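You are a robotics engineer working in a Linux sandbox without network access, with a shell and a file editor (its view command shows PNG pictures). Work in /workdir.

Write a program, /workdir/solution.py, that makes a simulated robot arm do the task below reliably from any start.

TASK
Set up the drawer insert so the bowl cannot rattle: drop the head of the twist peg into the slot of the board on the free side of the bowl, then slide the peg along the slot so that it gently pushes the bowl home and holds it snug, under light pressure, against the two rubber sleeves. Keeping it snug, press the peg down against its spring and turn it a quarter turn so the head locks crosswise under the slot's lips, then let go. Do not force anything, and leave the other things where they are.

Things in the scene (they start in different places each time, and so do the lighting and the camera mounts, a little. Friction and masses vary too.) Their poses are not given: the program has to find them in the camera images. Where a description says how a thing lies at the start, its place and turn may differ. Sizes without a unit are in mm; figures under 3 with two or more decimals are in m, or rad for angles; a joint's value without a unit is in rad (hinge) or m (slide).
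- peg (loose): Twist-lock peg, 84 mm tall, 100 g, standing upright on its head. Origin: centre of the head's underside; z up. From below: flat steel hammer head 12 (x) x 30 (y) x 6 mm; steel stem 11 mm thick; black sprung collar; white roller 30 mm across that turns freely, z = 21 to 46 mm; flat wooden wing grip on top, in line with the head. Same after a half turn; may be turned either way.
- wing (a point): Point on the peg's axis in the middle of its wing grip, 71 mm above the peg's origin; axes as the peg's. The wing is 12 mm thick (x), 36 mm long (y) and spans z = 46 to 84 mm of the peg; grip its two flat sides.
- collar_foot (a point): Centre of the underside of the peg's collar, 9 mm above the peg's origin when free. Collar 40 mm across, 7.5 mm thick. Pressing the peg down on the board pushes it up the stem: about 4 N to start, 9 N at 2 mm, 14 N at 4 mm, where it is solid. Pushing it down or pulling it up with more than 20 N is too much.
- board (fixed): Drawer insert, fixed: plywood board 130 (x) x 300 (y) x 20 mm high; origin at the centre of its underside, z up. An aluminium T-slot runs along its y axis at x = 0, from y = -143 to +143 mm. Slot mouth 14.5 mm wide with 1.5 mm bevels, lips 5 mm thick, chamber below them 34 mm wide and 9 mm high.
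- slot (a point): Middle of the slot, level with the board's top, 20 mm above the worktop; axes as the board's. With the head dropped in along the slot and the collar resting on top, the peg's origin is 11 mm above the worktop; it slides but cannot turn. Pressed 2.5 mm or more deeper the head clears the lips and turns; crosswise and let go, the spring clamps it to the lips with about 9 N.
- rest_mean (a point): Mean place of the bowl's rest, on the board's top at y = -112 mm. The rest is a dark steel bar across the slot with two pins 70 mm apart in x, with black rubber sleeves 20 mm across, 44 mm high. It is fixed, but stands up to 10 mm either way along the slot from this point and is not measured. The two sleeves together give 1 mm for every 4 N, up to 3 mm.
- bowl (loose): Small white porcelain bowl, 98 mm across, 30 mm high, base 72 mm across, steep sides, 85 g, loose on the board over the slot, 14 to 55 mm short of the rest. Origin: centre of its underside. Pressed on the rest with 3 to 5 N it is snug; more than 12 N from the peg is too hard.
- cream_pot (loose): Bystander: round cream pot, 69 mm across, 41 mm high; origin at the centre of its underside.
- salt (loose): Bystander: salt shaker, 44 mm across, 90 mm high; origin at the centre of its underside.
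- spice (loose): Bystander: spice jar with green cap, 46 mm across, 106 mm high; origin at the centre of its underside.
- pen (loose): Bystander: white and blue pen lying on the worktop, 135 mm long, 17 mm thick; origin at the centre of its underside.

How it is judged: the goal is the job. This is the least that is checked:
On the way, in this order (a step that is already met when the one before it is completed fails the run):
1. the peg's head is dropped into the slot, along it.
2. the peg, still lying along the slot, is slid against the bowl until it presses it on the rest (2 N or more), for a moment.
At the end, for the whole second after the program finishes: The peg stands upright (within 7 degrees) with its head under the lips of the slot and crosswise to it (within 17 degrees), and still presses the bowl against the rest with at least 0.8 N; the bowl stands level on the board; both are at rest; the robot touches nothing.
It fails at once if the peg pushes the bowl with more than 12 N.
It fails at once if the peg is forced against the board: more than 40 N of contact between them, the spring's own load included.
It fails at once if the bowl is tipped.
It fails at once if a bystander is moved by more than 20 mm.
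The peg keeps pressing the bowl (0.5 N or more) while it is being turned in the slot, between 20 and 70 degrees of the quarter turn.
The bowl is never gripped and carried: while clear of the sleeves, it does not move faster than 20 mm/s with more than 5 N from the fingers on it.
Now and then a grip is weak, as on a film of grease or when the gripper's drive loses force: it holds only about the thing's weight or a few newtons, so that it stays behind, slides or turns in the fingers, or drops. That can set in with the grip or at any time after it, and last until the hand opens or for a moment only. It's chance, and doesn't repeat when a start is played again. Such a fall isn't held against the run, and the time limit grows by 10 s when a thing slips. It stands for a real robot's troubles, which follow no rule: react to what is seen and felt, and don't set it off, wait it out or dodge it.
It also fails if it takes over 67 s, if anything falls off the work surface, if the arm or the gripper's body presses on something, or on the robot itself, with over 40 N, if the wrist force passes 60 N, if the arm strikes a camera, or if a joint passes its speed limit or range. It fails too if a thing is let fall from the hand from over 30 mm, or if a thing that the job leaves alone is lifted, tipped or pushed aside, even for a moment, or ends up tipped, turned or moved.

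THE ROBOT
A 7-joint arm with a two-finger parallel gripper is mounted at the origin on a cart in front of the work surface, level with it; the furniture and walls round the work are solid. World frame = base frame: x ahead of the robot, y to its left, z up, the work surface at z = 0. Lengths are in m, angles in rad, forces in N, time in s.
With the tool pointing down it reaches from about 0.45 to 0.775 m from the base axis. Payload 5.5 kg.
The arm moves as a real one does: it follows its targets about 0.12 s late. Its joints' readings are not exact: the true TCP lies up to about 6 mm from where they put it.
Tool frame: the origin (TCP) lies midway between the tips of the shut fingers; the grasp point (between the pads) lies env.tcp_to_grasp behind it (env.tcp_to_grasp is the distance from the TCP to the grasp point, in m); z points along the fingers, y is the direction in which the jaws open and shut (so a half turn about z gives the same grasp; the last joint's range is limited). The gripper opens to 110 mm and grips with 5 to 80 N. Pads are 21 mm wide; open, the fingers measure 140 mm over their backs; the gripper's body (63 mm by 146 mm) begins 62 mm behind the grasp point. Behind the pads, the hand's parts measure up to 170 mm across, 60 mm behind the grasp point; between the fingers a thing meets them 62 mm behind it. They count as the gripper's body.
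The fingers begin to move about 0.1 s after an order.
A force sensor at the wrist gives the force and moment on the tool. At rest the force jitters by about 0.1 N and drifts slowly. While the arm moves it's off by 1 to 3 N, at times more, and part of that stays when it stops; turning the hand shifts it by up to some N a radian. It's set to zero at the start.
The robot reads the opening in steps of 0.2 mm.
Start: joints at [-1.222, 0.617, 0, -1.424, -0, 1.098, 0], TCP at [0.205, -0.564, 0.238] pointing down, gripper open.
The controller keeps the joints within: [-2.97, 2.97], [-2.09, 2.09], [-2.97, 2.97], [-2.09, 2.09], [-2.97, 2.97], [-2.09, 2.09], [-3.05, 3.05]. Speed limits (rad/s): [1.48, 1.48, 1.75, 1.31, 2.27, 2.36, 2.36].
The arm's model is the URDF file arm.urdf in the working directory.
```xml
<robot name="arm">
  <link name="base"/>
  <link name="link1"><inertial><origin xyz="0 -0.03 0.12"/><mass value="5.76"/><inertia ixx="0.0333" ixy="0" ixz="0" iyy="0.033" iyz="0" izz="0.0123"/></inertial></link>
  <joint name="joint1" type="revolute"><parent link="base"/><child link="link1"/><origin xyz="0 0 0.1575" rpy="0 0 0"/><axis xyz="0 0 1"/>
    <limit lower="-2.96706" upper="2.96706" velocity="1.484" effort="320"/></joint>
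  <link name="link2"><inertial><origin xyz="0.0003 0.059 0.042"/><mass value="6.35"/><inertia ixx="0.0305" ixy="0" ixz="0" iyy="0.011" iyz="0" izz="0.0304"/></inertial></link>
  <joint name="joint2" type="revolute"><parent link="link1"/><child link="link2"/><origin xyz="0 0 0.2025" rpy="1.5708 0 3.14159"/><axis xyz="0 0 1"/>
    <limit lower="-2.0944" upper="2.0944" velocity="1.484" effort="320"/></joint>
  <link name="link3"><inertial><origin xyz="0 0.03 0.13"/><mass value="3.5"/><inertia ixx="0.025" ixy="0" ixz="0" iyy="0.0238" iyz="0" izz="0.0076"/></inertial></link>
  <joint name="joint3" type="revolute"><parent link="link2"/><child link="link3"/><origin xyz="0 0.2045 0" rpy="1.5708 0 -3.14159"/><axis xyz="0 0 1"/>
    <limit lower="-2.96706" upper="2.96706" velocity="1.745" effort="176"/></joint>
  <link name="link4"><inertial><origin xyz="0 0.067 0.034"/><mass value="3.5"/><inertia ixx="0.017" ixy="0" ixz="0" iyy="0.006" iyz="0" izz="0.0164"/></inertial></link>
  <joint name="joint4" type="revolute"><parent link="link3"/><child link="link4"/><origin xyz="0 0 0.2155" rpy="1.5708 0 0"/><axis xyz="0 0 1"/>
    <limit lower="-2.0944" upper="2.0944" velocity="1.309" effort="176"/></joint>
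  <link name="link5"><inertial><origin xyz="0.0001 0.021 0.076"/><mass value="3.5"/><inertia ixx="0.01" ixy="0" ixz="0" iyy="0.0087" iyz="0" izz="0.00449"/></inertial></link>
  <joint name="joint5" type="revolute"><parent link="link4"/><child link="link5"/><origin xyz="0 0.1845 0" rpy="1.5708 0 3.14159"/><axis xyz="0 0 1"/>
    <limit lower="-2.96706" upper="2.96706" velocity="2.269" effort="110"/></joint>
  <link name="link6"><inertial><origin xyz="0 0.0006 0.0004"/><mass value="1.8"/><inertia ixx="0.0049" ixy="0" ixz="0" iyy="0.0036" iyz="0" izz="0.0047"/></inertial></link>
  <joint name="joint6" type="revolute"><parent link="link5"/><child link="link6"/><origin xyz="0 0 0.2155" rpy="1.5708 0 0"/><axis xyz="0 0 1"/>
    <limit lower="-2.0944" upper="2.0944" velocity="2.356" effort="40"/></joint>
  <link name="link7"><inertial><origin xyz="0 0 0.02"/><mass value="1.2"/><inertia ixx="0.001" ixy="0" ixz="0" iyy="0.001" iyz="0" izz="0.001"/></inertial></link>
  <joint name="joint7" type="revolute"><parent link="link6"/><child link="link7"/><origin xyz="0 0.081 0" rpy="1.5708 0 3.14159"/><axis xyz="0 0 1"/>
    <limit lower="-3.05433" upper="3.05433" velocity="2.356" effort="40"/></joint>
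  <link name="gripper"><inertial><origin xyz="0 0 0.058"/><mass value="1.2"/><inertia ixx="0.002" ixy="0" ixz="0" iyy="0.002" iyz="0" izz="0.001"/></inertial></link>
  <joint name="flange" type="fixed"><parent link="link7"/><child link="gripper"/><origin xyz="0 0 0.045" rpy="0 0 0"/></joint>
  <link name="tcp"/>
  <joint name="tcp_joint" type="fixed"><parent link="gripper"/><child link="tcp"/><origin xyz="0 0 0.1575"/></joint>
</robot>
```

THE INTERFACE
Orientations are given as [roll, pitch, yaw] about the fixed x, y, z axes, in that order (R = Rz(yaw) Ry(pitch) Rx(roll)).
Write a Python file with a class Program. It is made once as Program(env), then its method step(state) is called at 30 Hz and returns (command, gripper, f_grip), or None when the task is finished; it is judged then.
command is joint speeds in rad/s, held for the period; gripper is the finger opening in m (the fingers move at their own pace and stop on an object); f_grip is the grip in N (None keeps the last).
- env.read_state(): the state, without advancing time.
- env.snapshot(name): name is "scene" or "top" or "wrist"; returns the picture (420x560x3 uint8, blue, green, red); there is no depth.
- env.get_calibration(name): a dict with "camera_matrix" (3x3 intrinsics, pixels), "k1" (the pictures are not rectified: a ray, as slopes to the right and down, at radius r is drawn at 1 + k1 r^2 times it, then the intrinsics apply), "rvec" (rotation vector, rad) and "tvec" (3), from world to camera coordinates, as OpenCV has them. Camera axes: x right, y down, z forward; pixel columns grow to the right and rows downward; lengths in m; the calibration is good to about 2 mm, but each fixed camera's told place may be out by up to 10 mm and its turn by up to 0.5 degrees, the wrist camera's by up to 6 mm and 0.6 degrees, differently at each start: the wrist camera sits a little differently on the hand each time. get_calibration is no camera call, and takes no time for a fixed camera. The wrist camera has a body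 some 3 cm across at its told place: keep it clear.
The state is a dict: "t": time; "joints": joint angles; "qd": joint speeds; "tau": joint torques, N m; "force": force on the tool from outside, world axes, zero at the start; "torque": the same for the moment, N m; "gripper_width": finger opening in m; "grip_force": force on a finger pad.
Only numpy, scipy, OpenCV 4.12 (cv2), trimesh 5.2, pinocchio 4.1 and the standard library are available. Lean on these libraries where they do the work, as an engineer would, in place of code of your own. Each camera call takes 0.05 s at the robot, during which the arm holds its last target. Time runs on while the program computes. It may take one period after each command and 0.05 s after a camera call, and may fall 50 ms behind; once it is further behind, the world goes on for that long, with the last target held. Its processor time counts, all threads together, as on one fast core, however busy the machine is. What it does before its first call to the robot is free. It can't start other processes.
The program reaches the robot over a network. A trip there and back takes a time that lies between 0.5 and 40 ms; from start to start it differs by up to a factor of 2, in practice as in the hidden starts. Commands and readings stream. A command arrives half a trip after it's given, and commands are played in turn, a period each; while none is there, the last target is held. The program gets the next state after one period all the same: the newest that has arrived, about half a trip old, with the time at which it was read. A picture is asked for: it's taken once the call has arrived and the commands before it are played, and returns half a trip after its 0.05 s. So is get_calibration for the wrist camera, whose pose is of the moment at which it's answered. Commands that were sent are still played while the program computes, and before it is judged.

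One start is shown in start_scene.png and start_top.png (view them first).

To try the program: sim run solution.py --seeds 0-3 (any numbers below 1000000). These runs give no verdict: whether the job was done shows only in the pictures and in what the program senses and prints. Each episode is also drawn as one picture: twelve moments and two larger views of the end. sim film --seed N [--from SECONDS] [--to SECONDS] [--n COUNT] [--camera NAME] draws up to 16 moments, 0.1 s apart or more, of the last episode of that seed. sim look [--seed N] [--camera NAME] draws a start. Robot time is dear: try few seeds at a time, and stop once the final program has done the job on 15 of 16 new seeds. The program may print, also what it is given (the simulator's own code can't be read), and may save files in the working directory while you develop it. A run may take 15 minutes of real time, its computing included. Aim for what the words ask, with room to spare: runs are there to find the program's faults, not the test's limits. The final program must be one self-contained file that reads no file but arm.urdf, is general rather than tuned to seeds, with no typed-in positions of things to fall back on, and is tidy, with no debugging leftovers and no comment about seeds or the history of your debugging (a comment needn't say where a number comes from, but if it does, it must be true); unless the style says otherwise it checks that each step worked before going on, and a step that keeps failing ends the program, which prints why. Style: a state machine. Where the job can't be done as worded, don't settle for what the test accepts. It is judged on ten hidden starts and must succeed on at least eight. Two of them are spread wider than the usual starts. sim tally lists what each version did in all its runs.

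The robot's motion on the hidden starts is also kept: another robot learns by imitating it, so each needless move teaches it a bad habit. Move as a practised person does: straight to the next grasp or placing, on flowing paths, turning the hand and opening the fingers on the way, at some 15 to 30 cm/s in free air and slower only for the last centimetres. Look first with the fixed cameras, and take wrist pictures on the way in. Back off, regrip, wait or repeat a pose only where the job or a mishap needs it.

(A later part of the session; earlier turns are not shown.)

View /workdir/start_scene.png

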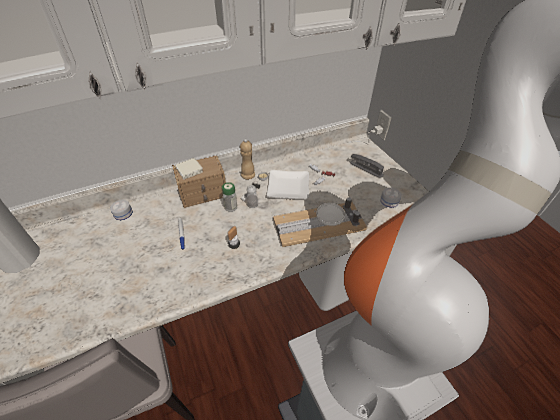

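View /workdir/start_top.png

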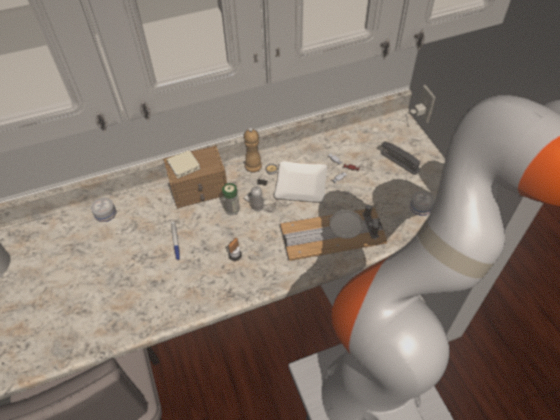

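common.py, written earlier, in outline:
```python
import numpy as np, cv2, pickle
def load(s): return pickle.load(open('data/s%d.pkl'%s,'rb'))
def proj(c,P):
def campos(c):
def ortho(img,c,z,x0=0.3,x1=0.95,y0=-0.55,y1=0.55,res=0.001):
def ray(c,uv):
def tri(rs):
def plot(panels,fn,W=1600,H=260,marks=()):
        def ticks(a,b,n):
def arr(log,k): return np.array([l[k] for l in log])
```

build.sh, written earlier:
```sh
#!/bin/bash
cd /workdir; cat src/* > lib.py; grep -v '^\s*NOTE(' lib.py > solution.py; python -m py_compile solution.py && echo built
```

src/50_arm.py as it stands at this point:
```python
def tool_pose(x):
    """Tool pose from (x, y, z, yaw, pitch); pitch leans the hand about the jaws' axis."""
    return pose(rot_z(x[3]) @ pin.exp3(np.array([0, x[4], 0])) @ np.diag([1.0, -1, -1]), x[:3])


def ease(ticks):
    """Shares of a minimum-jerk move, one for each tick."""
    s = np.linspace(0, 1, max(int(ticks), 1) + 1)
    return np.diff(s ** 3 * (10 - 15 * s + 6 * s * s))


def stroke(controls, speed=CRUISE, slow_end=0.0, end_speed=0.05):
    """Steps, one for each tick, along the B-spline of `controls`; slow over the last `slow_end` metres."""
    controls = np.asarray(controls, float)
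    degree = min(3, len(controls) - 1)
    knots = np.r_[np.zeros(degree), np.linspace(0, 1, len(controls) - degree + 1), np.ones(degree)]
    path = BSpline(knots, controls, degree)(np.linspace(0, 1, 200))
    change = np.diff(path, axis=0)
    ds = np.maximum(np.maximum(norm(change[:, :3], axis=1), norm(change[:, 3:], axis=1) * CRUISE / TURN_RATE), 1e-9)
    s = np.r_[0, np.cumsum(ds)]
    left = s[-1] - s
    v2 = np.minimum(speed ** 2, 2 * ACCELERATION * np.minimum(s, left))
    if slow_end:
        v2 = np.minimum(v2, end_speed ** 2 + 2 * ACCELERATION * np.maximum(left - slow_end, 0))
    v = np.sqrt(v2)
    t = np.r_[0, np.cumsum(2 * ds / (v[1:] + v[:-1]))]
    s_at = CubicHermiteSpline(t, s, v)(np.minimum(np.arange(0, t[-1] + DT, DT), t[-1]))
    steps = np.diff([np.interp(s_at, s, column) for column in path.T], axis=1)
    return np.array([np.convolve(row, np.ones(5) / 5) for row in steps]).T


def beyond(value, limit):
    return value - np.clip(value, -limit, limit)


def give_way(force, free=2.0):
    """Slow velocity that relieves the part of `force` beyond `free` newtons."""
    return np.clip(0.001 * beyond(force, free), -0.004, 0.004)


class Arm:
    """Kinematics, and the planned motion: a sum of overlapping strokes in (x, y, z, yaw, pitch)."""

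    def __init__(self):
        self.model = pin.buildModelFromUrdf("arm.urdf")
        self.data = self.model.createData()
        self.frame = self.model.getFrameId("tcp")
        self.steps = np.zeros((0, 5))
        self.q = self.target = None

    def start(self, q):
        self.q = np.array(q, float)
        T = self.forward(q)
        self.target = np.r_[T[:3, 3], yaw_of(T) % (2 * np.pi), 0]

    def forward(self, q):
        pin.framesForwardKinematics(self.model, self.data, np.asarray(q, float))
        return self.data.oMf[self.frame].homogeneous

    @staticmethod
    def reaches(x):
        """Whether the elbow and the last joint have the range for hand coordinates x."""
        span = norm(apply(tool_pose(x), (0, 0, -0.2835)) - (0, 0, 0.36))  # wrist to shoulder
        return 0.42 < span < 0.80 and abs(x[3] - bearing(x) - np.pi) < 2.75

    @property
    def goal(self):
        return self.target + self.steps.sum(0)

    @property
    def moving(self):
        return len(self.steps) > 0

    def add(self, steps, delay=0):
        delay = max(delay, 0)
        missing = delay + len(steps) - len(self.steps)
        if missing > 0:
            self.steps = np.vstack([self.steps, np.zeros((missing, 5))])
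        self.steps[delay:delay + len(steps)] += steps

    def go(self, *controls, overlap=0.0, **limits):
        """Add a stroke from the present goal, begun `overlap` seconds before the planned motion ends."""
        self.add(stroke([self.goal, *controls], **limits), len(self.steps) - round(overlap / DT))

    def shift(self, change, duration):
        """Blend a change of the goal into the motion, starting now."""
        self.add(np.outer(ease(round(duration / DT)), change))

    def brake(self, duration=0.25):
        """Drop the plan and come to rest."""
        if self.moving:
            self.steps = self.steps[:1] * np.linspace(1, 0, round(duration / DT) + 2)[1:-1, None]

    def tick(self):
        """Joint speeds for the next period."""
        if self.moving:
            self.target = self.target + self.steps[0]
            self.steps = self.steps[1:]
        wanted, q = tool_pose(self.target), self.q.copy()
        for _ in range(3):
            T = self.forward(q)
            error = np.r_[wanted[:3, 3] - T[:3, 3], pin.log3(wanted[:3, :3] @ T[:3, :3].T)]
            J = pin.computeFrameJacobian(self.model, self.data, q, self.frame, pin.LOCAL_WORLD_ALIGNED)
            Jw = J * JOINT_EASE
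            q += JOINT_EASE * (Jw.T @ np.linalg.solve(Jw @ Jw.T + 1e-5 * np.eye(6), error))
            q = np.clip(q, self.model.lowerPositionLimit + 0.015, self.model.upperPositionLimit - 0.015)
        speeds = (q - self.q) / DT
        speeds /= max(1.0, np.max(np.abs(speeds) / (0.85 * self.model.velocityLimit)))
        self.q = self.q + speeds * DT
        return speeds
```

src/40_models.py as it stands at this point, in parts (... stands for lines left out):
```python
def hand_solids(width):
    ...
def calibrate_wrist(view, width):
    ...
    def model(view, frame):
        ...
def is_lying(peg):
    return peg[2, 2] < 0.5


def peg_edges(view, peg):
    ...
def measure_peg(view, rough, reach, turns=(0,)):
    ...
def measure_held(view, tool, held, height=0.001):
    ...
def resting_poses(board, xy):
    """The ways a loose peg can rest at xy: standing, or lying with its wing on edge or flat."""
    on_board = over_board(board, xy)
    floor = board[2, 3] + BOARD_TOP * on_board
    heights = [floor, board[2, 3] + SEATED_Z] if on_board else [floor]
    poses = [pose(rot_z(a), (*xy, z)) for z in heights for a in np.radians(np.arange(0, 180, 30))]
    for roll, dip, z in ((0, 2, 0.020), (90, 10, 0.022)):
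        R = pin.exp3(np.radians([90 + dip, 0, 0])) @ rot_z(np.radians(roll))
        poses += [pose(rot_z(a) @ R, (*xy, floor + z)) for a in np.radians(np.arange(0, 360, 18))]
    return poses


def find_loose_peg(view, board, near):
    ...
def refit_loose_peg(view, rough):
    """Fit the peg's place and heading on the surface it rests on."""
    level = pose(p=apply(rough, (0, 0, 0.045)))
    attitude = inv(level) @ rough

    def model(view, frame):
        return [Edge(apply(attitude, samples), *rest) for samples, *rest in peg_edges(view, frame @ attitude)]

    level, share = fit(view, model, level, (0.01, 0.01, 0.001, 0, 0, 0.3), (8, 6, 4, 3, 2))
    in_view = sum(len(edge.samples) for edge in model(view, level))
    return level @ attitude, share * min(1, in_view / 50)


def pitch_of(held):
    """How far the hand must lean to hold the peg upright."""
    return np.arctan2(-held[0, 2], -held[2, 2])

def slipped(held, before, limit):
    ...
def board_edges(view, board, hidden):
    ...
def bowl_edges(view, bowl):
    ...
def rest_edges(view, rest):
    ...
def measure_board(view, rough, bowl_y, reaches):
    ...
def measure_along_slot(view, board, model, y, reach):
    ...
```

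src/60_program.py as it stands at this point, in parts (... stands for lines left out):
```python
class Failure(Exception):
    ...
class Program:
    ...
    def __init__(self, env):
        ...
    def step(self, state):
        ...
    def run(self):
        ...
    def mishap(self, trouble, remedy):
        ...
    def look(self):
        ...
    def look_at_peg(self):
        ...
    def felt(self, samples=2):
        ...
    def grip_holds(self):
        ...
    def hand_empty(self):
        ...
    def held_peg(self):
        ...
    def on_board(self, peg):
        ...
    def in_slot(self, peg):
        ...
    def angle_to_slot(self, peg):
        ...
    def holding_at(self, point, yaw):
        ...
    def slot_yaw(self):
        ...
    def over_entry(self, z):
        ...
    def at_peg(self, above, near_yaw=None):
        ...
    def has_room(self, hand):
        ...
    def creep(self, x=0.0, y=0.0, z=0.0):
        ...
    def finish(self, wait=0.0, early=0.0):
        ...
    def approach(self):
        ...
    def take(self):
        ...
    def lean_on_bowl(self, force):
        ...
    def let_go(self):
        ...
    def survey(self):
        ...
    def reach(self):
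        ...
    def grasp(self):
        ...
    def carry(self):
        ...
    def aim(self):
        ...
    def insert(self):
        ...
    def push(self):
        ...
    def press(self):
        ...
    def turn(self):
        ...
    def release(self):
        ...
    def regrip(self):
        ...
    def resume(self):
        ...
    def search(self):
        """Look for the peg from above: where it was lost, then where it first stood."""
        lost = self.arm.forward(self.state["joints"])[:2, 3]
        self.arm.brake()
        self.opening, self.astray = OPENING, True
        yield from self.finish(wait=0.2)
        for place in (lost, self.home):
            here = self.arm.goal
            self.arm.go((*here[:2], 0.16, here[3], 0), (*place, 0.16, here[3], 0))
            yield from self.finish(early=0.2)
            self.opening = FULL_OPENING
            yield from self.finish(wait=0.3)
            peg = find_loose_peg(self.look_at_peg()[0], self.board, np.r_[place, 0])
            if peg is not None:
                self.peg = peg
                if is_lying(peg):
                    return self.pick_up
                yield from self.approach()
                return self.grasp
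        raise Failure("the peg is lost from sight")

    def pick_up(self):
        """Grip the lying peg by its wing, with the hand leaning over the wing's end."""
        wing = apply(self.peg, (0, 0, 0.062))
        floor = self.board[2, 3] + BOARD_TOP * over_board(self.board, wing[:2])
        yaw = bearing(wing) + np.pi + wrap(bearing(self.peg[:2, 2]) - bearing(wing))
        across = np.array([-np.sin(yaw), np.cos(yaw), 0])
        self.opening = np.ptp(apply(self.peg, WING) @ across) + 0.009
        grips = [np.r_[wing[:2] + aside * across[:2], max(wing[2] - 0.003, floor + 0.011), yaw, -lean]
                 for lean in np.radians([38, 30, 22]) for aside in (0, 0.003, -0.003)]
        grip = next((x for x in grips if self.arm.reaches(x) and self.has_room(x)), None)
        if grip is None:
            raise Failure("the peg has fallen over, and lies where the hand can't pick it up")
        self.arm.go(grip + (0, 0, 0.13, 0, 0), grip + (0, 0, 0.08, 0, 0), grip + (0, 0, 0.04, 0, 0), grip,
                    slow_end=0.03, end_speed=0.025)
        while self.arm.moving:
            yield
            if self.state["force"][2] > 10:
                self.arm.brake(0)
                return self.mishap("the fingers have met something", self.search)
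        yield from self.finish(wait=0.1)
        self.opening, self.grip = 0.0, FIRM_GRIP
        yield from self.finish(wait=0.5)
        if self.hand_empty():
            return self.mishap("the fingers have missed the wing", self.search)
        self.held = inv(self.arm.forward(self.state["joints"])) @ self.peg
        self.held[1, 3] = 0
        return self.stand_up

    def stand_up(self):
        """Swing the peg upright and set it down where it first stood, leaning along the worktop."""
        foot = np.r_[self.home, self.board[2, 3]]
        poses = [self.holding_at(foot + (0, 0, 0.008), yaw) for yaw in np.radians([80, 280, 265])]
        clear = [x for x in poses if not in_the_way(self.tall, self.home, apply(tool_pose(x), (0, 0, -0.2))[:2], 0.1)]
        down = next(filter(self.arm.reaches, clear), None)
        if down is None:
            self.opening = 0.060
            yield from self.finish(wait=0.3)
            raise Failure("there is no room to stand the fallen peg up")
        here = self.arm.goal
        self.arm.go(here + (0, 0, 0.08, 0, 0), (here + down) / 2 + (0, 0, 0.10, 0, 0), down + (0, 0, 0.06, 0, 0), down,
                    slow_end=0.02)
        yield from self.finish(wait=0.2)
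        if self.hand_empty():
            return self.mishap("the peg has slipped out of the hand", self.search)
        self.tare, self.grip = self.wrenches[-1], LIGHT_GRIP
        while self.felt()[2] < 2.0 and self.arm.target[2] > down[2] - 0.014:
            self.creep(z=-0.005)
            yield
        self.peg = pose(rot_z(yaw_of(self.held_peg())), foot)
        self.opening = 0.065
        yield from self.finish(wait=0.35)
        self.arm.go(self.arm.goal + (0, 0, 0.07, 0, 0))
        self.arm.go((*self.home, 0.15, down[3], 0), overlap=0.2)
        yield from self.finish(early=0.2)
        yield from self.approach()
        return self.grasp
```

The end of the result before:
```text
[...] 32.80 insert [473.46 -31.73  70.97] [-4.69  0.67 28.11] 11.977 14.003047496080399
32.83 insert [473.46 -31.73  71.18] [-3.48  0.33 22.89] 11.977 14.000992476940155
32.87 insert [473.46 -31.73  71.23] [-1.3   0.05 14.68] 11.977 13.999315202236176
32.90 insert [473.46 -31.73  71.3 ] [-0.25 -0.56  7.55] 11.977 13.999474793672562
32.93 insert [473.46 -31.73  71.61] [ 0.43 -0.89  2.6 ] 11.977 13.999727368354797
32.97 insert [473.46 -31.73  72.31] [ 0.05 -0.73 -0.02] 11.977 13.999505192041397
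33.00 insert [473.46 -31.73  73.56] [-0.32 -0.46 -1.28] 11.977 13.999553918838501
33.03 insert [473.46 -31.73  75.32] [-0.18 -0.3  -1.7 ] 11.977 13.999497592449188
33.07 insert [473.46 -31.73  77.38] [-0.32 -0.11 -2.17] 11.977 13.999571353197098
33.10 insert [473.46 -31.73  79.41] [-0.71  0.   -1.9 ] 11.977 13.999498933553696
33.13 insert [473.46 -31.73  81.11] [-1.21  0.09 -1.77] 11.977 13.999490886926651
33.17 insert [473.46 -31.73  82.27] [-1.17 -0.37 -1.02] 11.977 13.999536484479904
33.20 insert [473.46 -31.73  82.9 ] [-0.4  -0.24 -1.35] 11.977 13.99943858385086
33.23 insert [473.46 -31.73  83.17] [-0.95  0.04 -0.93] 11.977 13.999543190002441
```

```bash
cd /workdir && cp -r src src_v1 && python - <<'E'
def sub(f,a,b):
    s=open(f).read(); assert s.count(a)==1,(f,a,s.count(a)); open(f,'w').write(s.replace(a,b))
f='src/50_arm.py'
s=open(f).read()
a=s.index('    @staticmethod\n    def reaches'); b=s.index('    @property\n    def goal')
s=s[:a]+'''    def inverse(self, x, q):
        """Joint angles near q for hand coordinates x, kept within the joints' range."""
        wanted = tool_pose(x)
        for _ in range(3):
            T = self.forward(q)
            error = np.r_[wanted[:3, 3] - T[:3, 3], pin.log3(wanted[:3, :3] @ T[:3, :3].T)]
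            J = pin.computeFrameJacobian(self.model, self.data, q, self.frame, pin.LOCAL_WORLD_ALIGNED) * JOINT_EASE
            q = q + JOINT_EASE * (J.T @ np.linalg.solve(J @ J.T + 1e-5 * np.eye(6), error))
            q = np.clip(q, self.model.lowerPositionLimit + 0.015, self.model.upperPositionLimit - 0.015)
        return q

    def can_follow(self, controls):
        """Whether a stroke from the target gets to its end, without the wrist straightening and flipping over."""
        q = self.q
        for x in self.target + np.cumsum(stroke([self.target, *controls]), axis=0)[::3]:
            q = self.inverse(x, q)
            if q[5] < 0.25:
                return False
        return np.allclose(self.forward(q), tool_pose(x), atol=0.001)

'''+s[b:]
a=s.index('        wanted, q = tool_pose(self.target)'); b=s.index('        speeds /= max')
s=s[:a]+'        speeds = (self.inverse(self.target, self.q) - self.q) / DT\n'+s[b:]
open(f,'w').write(s)

sub('src/40_models.py','''    """The ways a loose peg can rest at xy: standing, or lying with its wing on edge or flat."""
''','''    """The ways a loose peg can rest at xy: standing, lying (wing on edge or flat), or propped on the board."""
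''')
sub('src/40_models.py','''    for roll, dip, z in ((0, 2, 0.020), (90, 10, 0.022)):
        R = pin.exp3(np.radians([90 + dip, 0, 0])) @ rot_z(np.radians(roll))
        poses += [pose(rot_z(a) @ R, (*xy, floor + z)) for a in np.radians(np.arange(0, 360, 18))]
''','''    fallen = [(0, 2, floor + 0.020), (90, 10, floor + 0.022)]
    if over_board(board, xy, 0.03) and not over_board(board, xy, -0.03):
        fallen += [(roll, dip, board[2, 3] + z) for roll in (0, 90) for dip, z in ((-16, 0.017), (-32, 0.013))]
    for roll, dip, z in fallen:
        R = pin.exp3(np.radians([90 + dip, 0, 0])) @ rot_z(np.radians(roll))
        poses += [pose(rot_z(a) @ R, (*xy, z)) for a in np.radians(np.arange(0, 360, 18))]
''')
sub('src/40_models.py','return peg[2, 2] < 0.5','return peg[2, 2] < 0.7')

f='src/60_program.py'
sub(f,'''        grip = next((x for x in grips if self.arm.reaches(x) and self.has_room(x)), None)
        if grip is None:
            raise Failure("the peg has fallen over, and lies where the hand can't pick it up")
        self.arm.go(grip + (0, 0, 0.13, 0, 0), grip + (0, 0, 0.08, 0, 0), grip + (0, 0, 0.04, 0, 0), grip,
                    slow_end=0.03, end_speed=0.025)
''','''        paths = [[x + (0, 0, 0.13, 0, -x[4]), x + (0, 0, 0.09, 0, 0), x + (0, 0, 0.04, 0, 0), x]
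                 for x in grips if self.has_room(x)]
        path = next(filter(self.arm.can_follow, paths), None)
        if path is None:
            raise Failure("the peg has fallen over, and lies where the hand can't pick it up")
        self.arm.go(*path, slow_end=0.03, end_speed=0.025)
''')
sub(f,'''        poses = [self.holding_at(foot + (0, 0, 0.008), yaw) for yaw in np.radians([80, 280, 265])]
        clear = [x for x in poses if not in_the_way(self.tall, self.home, apply(tool_pose(x), (0, 0, -0.2))[:2], 0.1)]
        down = next(filter(self.arm.reaches, clear), None)
        if down is None:
            self.opening = 0.060
            yield from self.finish(wait=0.3)
            raise Failure("there is no room to stand the fallen peg up")
        here = self.arm.goal
        self.arm.go(here + (0, 0, 0.08, 0, 0), (here + down) / 2 + (0, 0, 0.10, 0, 0), down + (0, 0, 0.06, 0, 0), down,
                    slow_end=0.02)
''','''        here = self.arm.goal
        poses = [self.holding_at(foot + (0, 0, 0.008), yaw) for yaw in np.radians([80, 280, 265])]
        paths = [[here + (0, 0, 0.08, 0, 0), (*here[:2], 0.14, here[3], 0), (*x[:2], 0.14, x[3], 0),
                  (*x[:2], 0.14, x[3], x[4] / 2), x + (0, 0, 0.05, 0, 0), x]
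                 for x in poses if not in_the_way(self.tall, self.home, apply(tool_pose(x), (0, 0, -0.2))[:2], 0.1)]
        path = next(filter(self.arm.can_follow, paths), None)
        if path is None:
            self.opening = 0.060
            yield from self.finish(wait=0.3)
            raise Failure("there is no room to stand the fallen peg up")
        down = path[-1]
        self.arm.go(*path, slow_end=0.02)
''')
E
./build.sh; cat t8.py | head -40
```

```text
built
from t7 import *
import time
lib.NOTE=print
ims=[]
for s in sys.argv[1:]:
    d=views(s); p=[p for p in d['pics'] if p['tag']=='search'][0]; v=p['v']; v.brown=v.warm-0.5*v.light
    t=time.process_time(); near=p['tool'][:3,3]*(1,1,0)
    P=find_loose_peg(v,d['board'],near); print(time.process_time()-t,P)
    ims.append(draw(v,P,peg_edges(v,P),k=2) if P is not None else cv2.resize(v.image,None,fx=2,fy=2))
ims+=[ims[0]*0]*(len(ims)%2)
cv2.imwrite('pics/a.png',np.vstack([np.hstack(ims[i:i+2]) for i in range(0,len(ims),2)]))
```

```bash
cd /workdir && python t8.py 9 10 15 17; cat > t16.py <<'E'
from common import *
from lib import *
import time
np.set_printoptions(precision=2,suppress=True,linewidth=200)
a=Arm(); a.start([-1.222,0.617,0,-1.424,0,1.098,0]); q0=a.q.copy(); t0=a.target.copy()
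def goto(cs,**k):
    a.go(*cs,**k); m=0
    while a.moving: m=max(m,np.max(np.abs(a.tick())/a.model.velocityLimit))
    return m
for w,home in [((.45,.15),(.41,.40)),((.48,.3),(.49,.37)),((.40,.28),(.38,.3)),((.53,.25),(.53,.3)),((.46,.05),(.45,.2))]:
  out=[]
  for hd in range(0,360,30):
    a.start(q0); a.go((*w,.16,np.radians(130),0)); a.steps=a.steps
    for x in a.target+np.cumsum(stroke([a.target,(.5,0,.2,3,0),(*w,.16,np.radians(130),0)]),0)[::2]: a.q=a.inverse(x,a.q)
    a.target=x; a.steps=np.zeros((0,5))
    yaw=bearing(w)+np.pi+wrap(np.radians(hd)-bearing(w))
    grips=[np.r_[w,.011,yaw,-l] for l in np.radians([38,30,22])]
    paths=[[x+(0,0,.13,0,-x[4]),x+(0,0,.09,0,0),x+(0,0,.04,0,0),x] for x in grips]
    t=time.process_time(); p=next(filter(a.can_follow,paths),None); t=time.process_time()-t
    if p is None: out.append('%d:--'%hd); continue
    m=goto(p); here=a.goal; lean=-here[4]; pitch=np.radians(96)-lean
    ps=[np.r_[np.array(home)+0*np.array([np.cos(y),np.sin(y)]),.064,y,pitch] for y in np.radians([80,280,265])]
    paths=[[here+(0,0,.08,0,0),(*here[:2],.14,here[3],0),(*x[:2],.14,x[3],0),(*x[:2],.14,x[3],x[4]/2),x+(0,0,.05,0,0),x] for x in ps]
    p=next(filter(a.can_follow,paths),None)
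    if p is None: out.append('%d:%d/--'%(hd,round(np.degrees(lean)))); continue
    m=max(m,goto(p)); d=p[-1]
    a.go(a.goal+(0,0,.07,0,0)); m=max(m,goto([(*home,.15,d[3],0)],overlap=.2))
    out.append('%d:%d/%d m%.2f j6 %.1f'%(hd,round(np.degrees(lean)),round(np.degrees(d[3])),m,a.q[5]))
  print(w,home,round(t,3),out)
E
python t16.py
```

View /workdir/pics/a.png

```text
  loose (446, 334) 0.26
  loose (304, 176) 0.5384615384615384
  loose (281, 136) 0.5384615384615384
  loose (401, 1) 0.609375
  loose (401, 36) 0.609375
  loose (279, 104) 0.609375
1.2159235000000002 [[ 0.27 -0.14 -0.95  0.5 ]
 [ 0.04  0.99 -0.13  0.05]
 [ 0.96  0.    0.28  0.01]
 [ 0.    0.    0.    1.  ]]
  loose (333, 163) 0.7432432432432432
  loose (398, 261) 0.7432432432432432
  loose (364, 345) 0.7432432432432432
  loose (344, 189) 0.7432432432432432
  loose (427, 173) 0.7432432432432432
  loose (417, 332) 0.7432432432432432
0.62683248 [[ 0.   -1.    0.01  0.41]
 [-0.17 -0.01 -0.98  0.19]
 [ 0.98  0.   -0.17  0.02]
 [ 0.    0.    0.    1.  ]]
  loose (375, 151) 0.8648648648648649
0.11941789999999974 [[-0.06 -0.94 -0.34  0.4 ]
 [-0.16  0.35 -0.92  0.3 ]
 [ 0.98  0.   -0.17  0.01]
 [ 0.    0.    0.    1.  ]]
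  loose (311, 321) 1.0
0.11390769 [[-0.9  -0.43  0.    0.46]
 [ 0.43 -0.9   0.   -0.03]
 [ 0.    0.    1.   -0.01]
 [ 0.    0.    0.    1.  ]]
(0.45, 0.15) (0.41, 0.4) 0.001 ['0:38/80 m0.85 j6 0.9', '30:38/80 m0.85 j6 0.9', '60:38/80 m0.85 j6 0.9', '90:38/80 m0.85 j6 0.9', '120:38/80 m0.85 j6 0.9', '150:22/280 m0.85 j6 0.9', '180:--', '210:--', '240:--', '270:38/80 m0.85 j6 0.9', '300:38/80 m0.85 j6 0.9', '330:38/80 m0.85 j6 0.9']
(0.48, 0.3) (0.49, 0.37) 0.001 ['0:38/280 m0.85 j6 1.0', '30:38/280 m0.85 j6 1.0', '60:38/280 m0.85 j6 1.0', '90:38/280 m0.85 j6 1.0', '120:38/280 m0.85 j6 1.0', '150:38/280 m0.85 j6 1.0', '180:38/280 m0.85 j6 1.0', '210:--', '240:38/280 m0.85 j6 1.0', '270:38/280 m0.85 j6 1.0', '300:38/280 m0.85 j6 1.0', '330:38/280 m0.85 j6 1.0']
(0.4, 0.28) (0.38, 0.3) 0.001 ['0:38/80 m0.85 j6 0.8', '30:38/80 m0.85 j6 0.8', '60:38/80 m0.85 j6 0.8', '90:38/80 m0.81 j6 0.8', '120:38/80 m0.81 j6 0.8', '150:38/80 m0.85 j6 0.8', '180:--', '210:--', '240:--', '270:38/80 m0.85 j6 0.8', '300:38/80 m0.85 j6 0.8', '330:38/80 m0.85 j6 0.8']
(0.53, 0.25) (0.53, 0.3) 0.002 ['0:38/80 m0.85 j6 0.9', '30:38/80 m0.85 j6 0.9', '60:38/80 m0.85 j6 0.9', '90:38/80 m0.85 j6 0.9', '120:38/80 m0.85 j6 0.9', '150:38/80 m0.85 j6 0.9', '180:38/80 m0.85 j6 0.9', '210:--', '240:38/80 m0.85 j6 0.9', '270:38/80 m0.85 j6 0.9', '300:38/80 m0.85 j6 0.9', '330:38/80 m0.85 j6 0.9']
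(0.46, 0.05) (0.45, 0.2) 0.001 ['0:38/80 m0.85 j6 0.8', '30:38/80 m0.85 j6 0.8', '60:38/80 m0.81 j6 0.8', '90:38/80 m0.78 j6 0.8', '120:38/80 m0.85 j6 0.8', '150:--', '180:--', '210:--', '240:22/80 m0.85 j6 0.8', '270:38/80 m0.85 j6 0.8', '300:38/80 m0.85 j6 0.8', '330:38/80 m0.85 j6 0.8']
```

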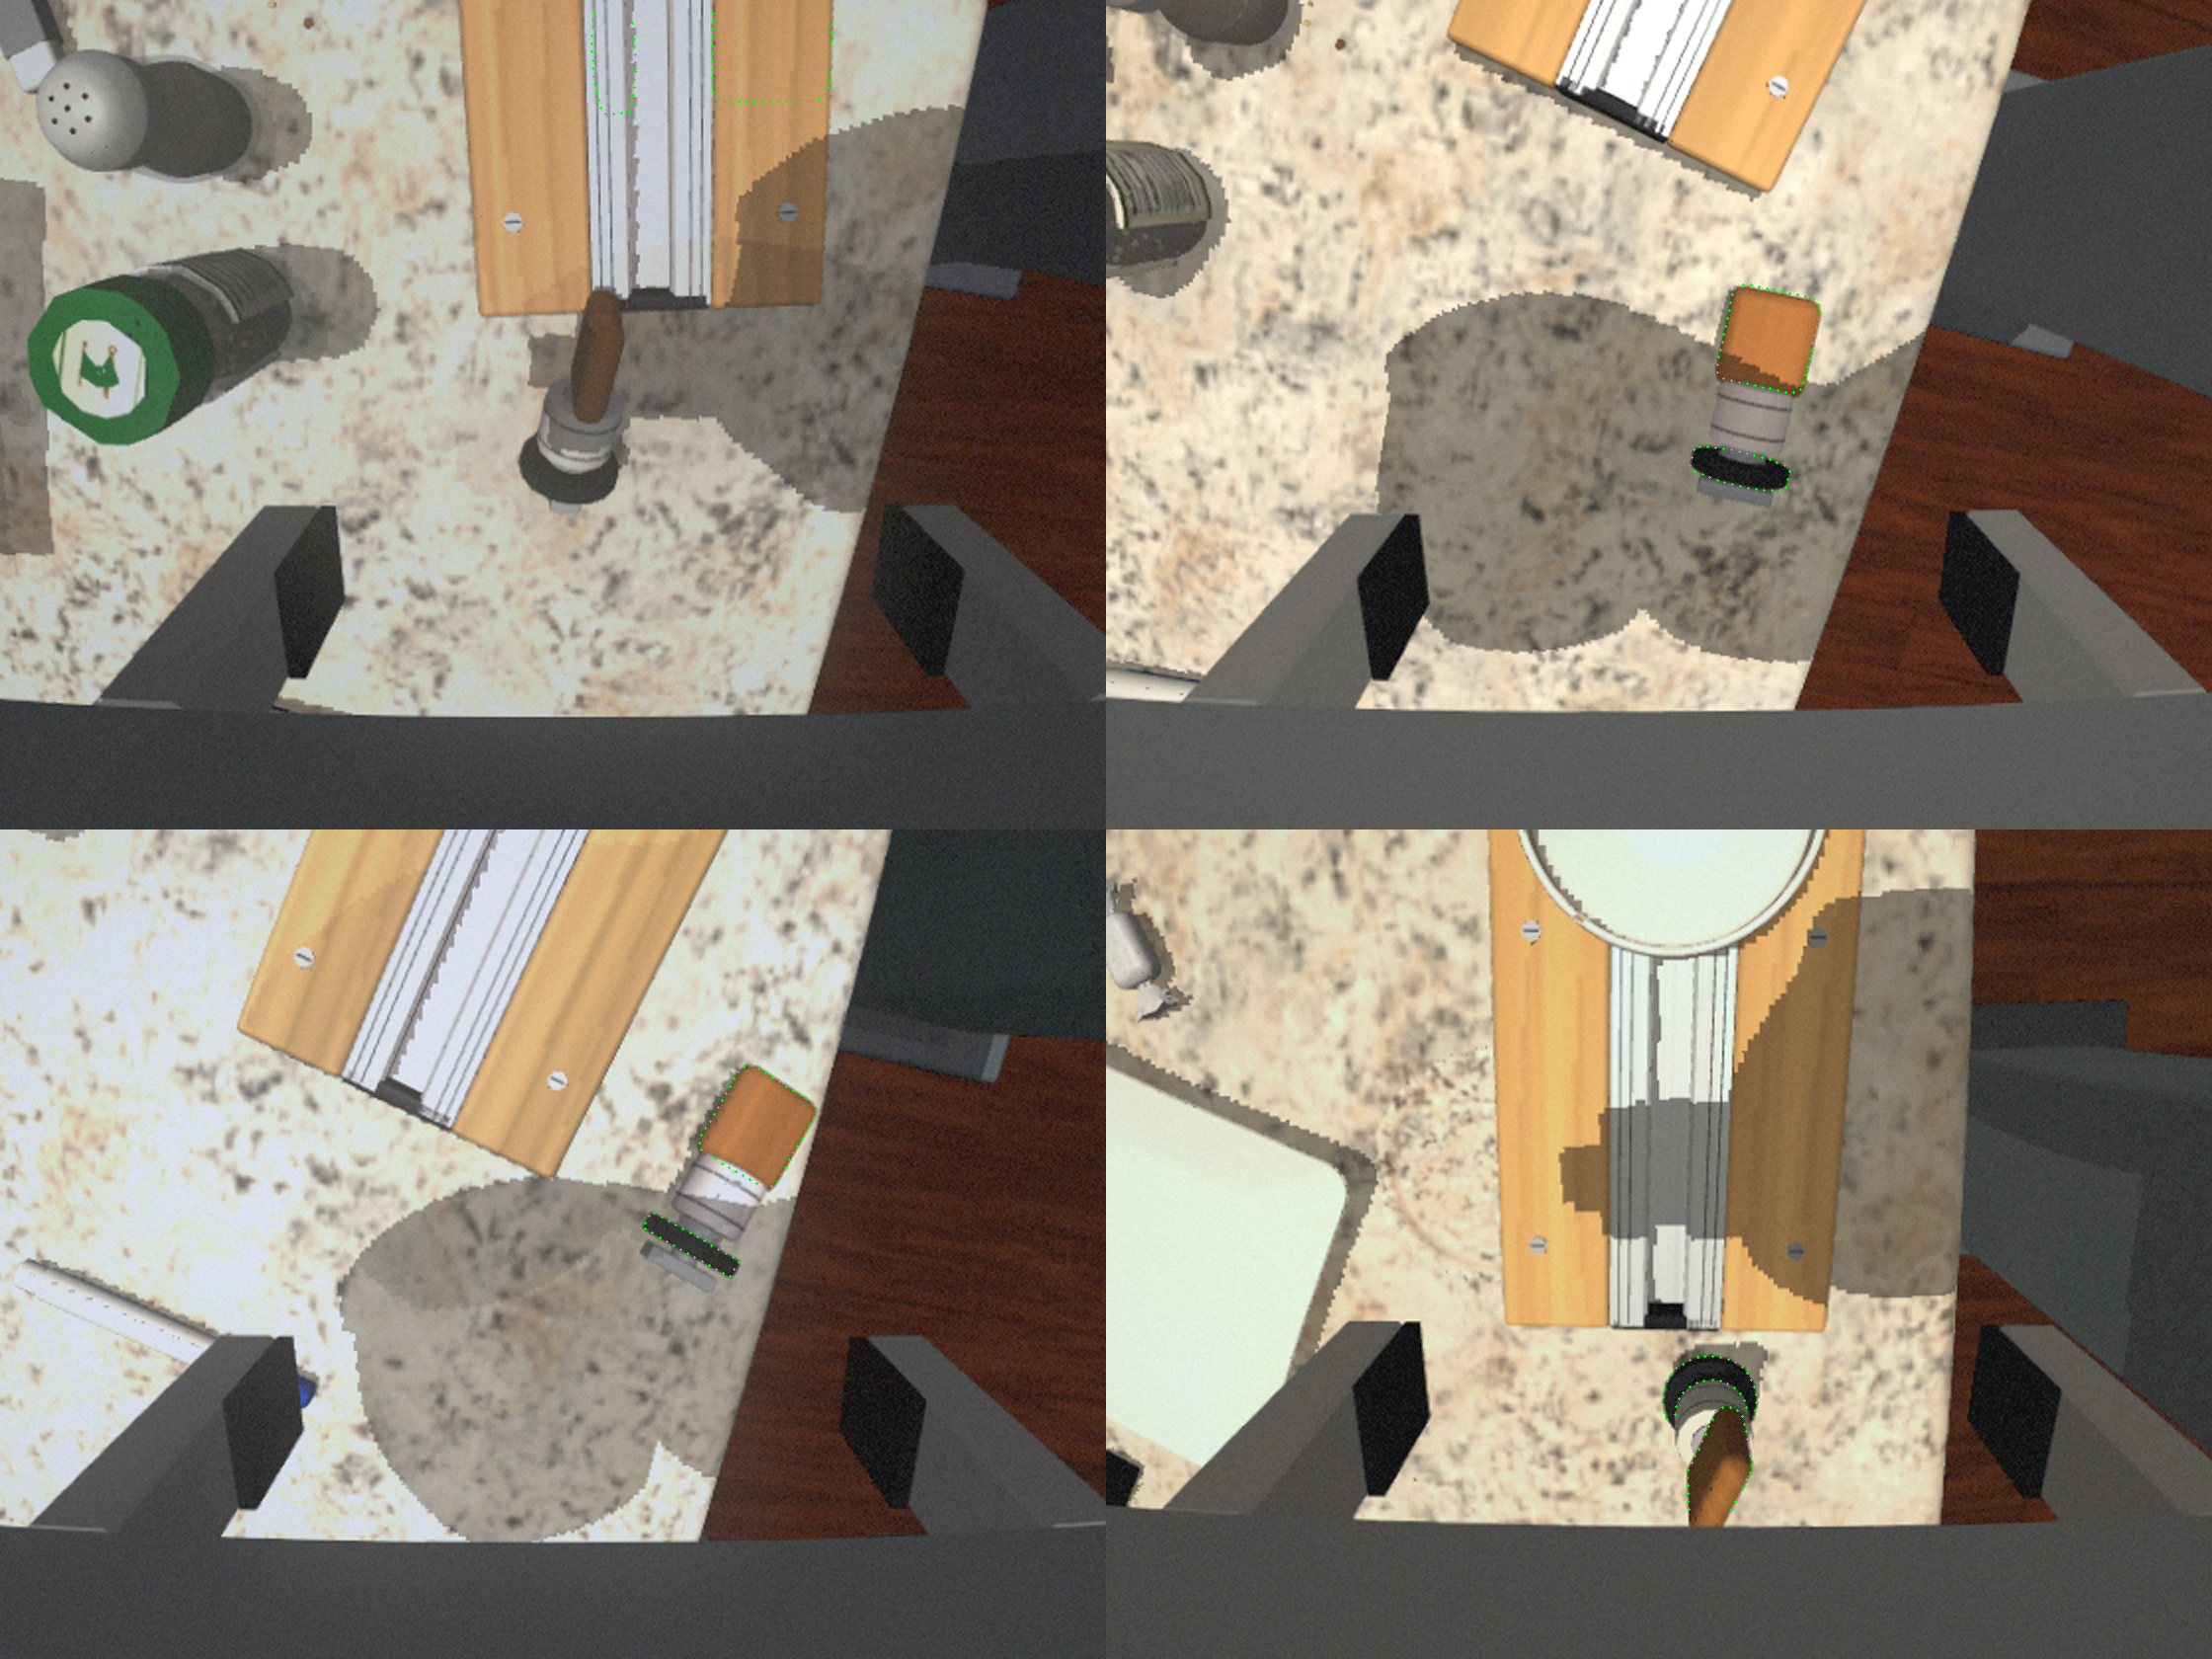

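```bash
cd /workdir && python - <<'E'
def sub(f,a,b):
    s=open(f).read(); assert s.count(a)==1,(f,a,s.count(a)); open(f,'w').write(s.replace(a,b))
sub('src/40_models.py','''    """Fit the peg's place and heading on the surface it rests on."""
''','''    """Fit the peg to the picture on the surface it rests on; the score is low if little of its wing is in sight."""
''')
sub('src/40_models.py','''    level, share = fit(view, model, level, (0.01, 0.01, 0.001, 0, 0, 0.3), (8, 6, 4, 3, 2))
    in_view = sum(len(edge.samples) for edge in model(view, level))
    return level @ attitude, share * min(1, in_view / 50)
''','''    tilt = 0.1 if is_lying(rough) else 0
    level, share = fit(view, model, level, (0.01, 0.01, 0.001, tilt, tilt, 0.3), (8, 6, 4, 3, 2))
    peg = level @ attitude
    wing = outline(view, peg, WING)
    return peg, share * min(1, 1.3 * len(in_sight(view, peg, wing)) / len(wing))
''')
sub('src/60_program.py','self.arm.go(*path, slow_end=0.03, end_speed=0.025)','self.arm.go(*path, speed=0.17, slow_end=0.03, end_speed=0.025)')
sub('src/60_program.py','self.arm.go(*path, slow_end=0.02)','self.arm.go(*path, speed=0.17, slow_end=0.02)')
sub('src/60_program.py','self.arm.go((*self.home, 0.15, down[3], 0), overlap=0.2)','self.arm.go((*self.home, 0.15, down[3], 0), speed=0.17, overlap=0.2)')
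E
./build.sh; python t8.py 9 10 15 17; sed -i 's/m=goto(p);/m=goto(p,speed=.17);/; s/max(m,goto(p))/max(m,goto(p,speed=.17))/; s/overlap=.2))/overlap=.2,speed=.17))/' t16.py; python t16.py
```

View /workdir/pics/a.png

```text
built
  loose (446, 334) 0.4085714285714286
  loose (304, 176) 0.8378378378378378
0.34843705999999997 [[ 1.   -0.06 -0.07  0.48]
 [-0.05  0.35 -0.94  0.22]
 [ 0.08  0.94  0.34  0.01]
 [ 0.    0.    0.    1.  ]]
  loose (333, 163) 0.7534246575342466
0.1174229 [[ 0.11 -0.99 -0.01  0.41]
 [-0.26 -0.02 -0.96  0.19]
 [ 0.96  0.1  -0.26  0.03]
 [ 0.    0.    0.    1.  ]]
  loose (375, 151) 0.863013698630137
0.11721702 [[-0.04 -0.94 -0.33  0.4 ]
 [-0.13  0.34 -0.93  0.3 ]
 [ 0.99  0.   -0.14  0.01]
 [ 0.    0.    0.    1.  ]]
  loose (311, 321) 1.0
0.11369896999999995 [[-0.9  -0.43  0.    0.46]
 [ 0.43 -0.9   0.   -0.03]
 [ 0.    0.    1.   -0.01]
 [ 0.    0.    0.    1.  ]]
(0.45, 0.15) (0.41, 0.4) 0.001 ['0:38/80 m0.84 j6 0.9', '30:38/80 m0.84 j6 0.9', '60:38/80 m0.84 j6 0.9', '90:38/80 m0.84 j6 0.9', '120:38/80 m0.84 j6 0.9', '150:22/280 m0.85 j6 0.9', '180:--', '210:--', '240:--', '270:38/80 m0.85 j6 0.9', '300:38/80 m0.84 j6 0.9', '330:38/80 m0.84 j6 0.9']
(0.48, 0.3) (0.49, 0.37) 0.001 ['0:38/280 m0.66 j6 1.0', '30:38/280 m0.78 j6 1.0', '60:38/280 m0.68 j6 1.0', '90:38/280 m0.61 j6 1.0', '120:38/280 m0.61 j6 1.0', '150:38/280 m0.77 j6 1.0', '180:38/280 m0.85 j6 1.0', '210:--', '240:38/280 m0.85 j6 1.0', '270:38/280 m0.85 j6 1.0', '300:38/280 m0.67 j6 1.0', '330:38/280 m0.66 j6 1.0']
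(0.4, 0.28) (0.38, 0.3) 0.001 ['0:38/80 m0.54 j6 0.8', '30:38/80 m0.62 j6 0.8', '60:38/80 m0.57 j6 0.8', '90:38/80 m0.52 j6 0.8', '120:38/80 m0.52 j6 0.8', '150:38/80 m0.80 j6 0.8', '180:--', '210:--', '240:--', '270:38/80 m0.85 j6 0.8', '300:38/80 m0.76 j6 0.8', '330:38/80 m0.59 j6 0.8']
(0.53, 0.25) (0.53, 0.3) 0.001 ['0:38/80 m0.80 j6 0.9', '30:38/80 m0.85 j6 0.9', '60:38/80 m0.80 j6 0.9', '90:38/80 m0.80 j6 0.9', '120:38/80 m0.80 j6 0.9', '150:38/80 m0.85 j6 0.9', '180:38/80 m0.85 j6 0.9', '210:--', '240:38/80 m0.85 j6 0.9', '270:38/80 m0.80 j6 0.9', '300:38/80 m0.80 j6 0.9', '330:38/80 m0.80 j6 0.9']
(0.46, 0.05) (0.45, 0.2) 0.001 ['0:38/80 m0.59 j6 0.8', '30:38/80 m0.55 j6 0.8', '60:38/80 m0.50 j6 0.8', '90:38/80 m0.50 j6 0.8', '120:38/80 m0.80 j6 0.8', '150:--', '180:--', '210:--', '240:22/80 m0.85 j6 0.8', '270:38/80 m0.85 j6 0.8', '300:38/80 m0.76 j6 0.8', '330:38/80 m0.58 j6 0.8']
```

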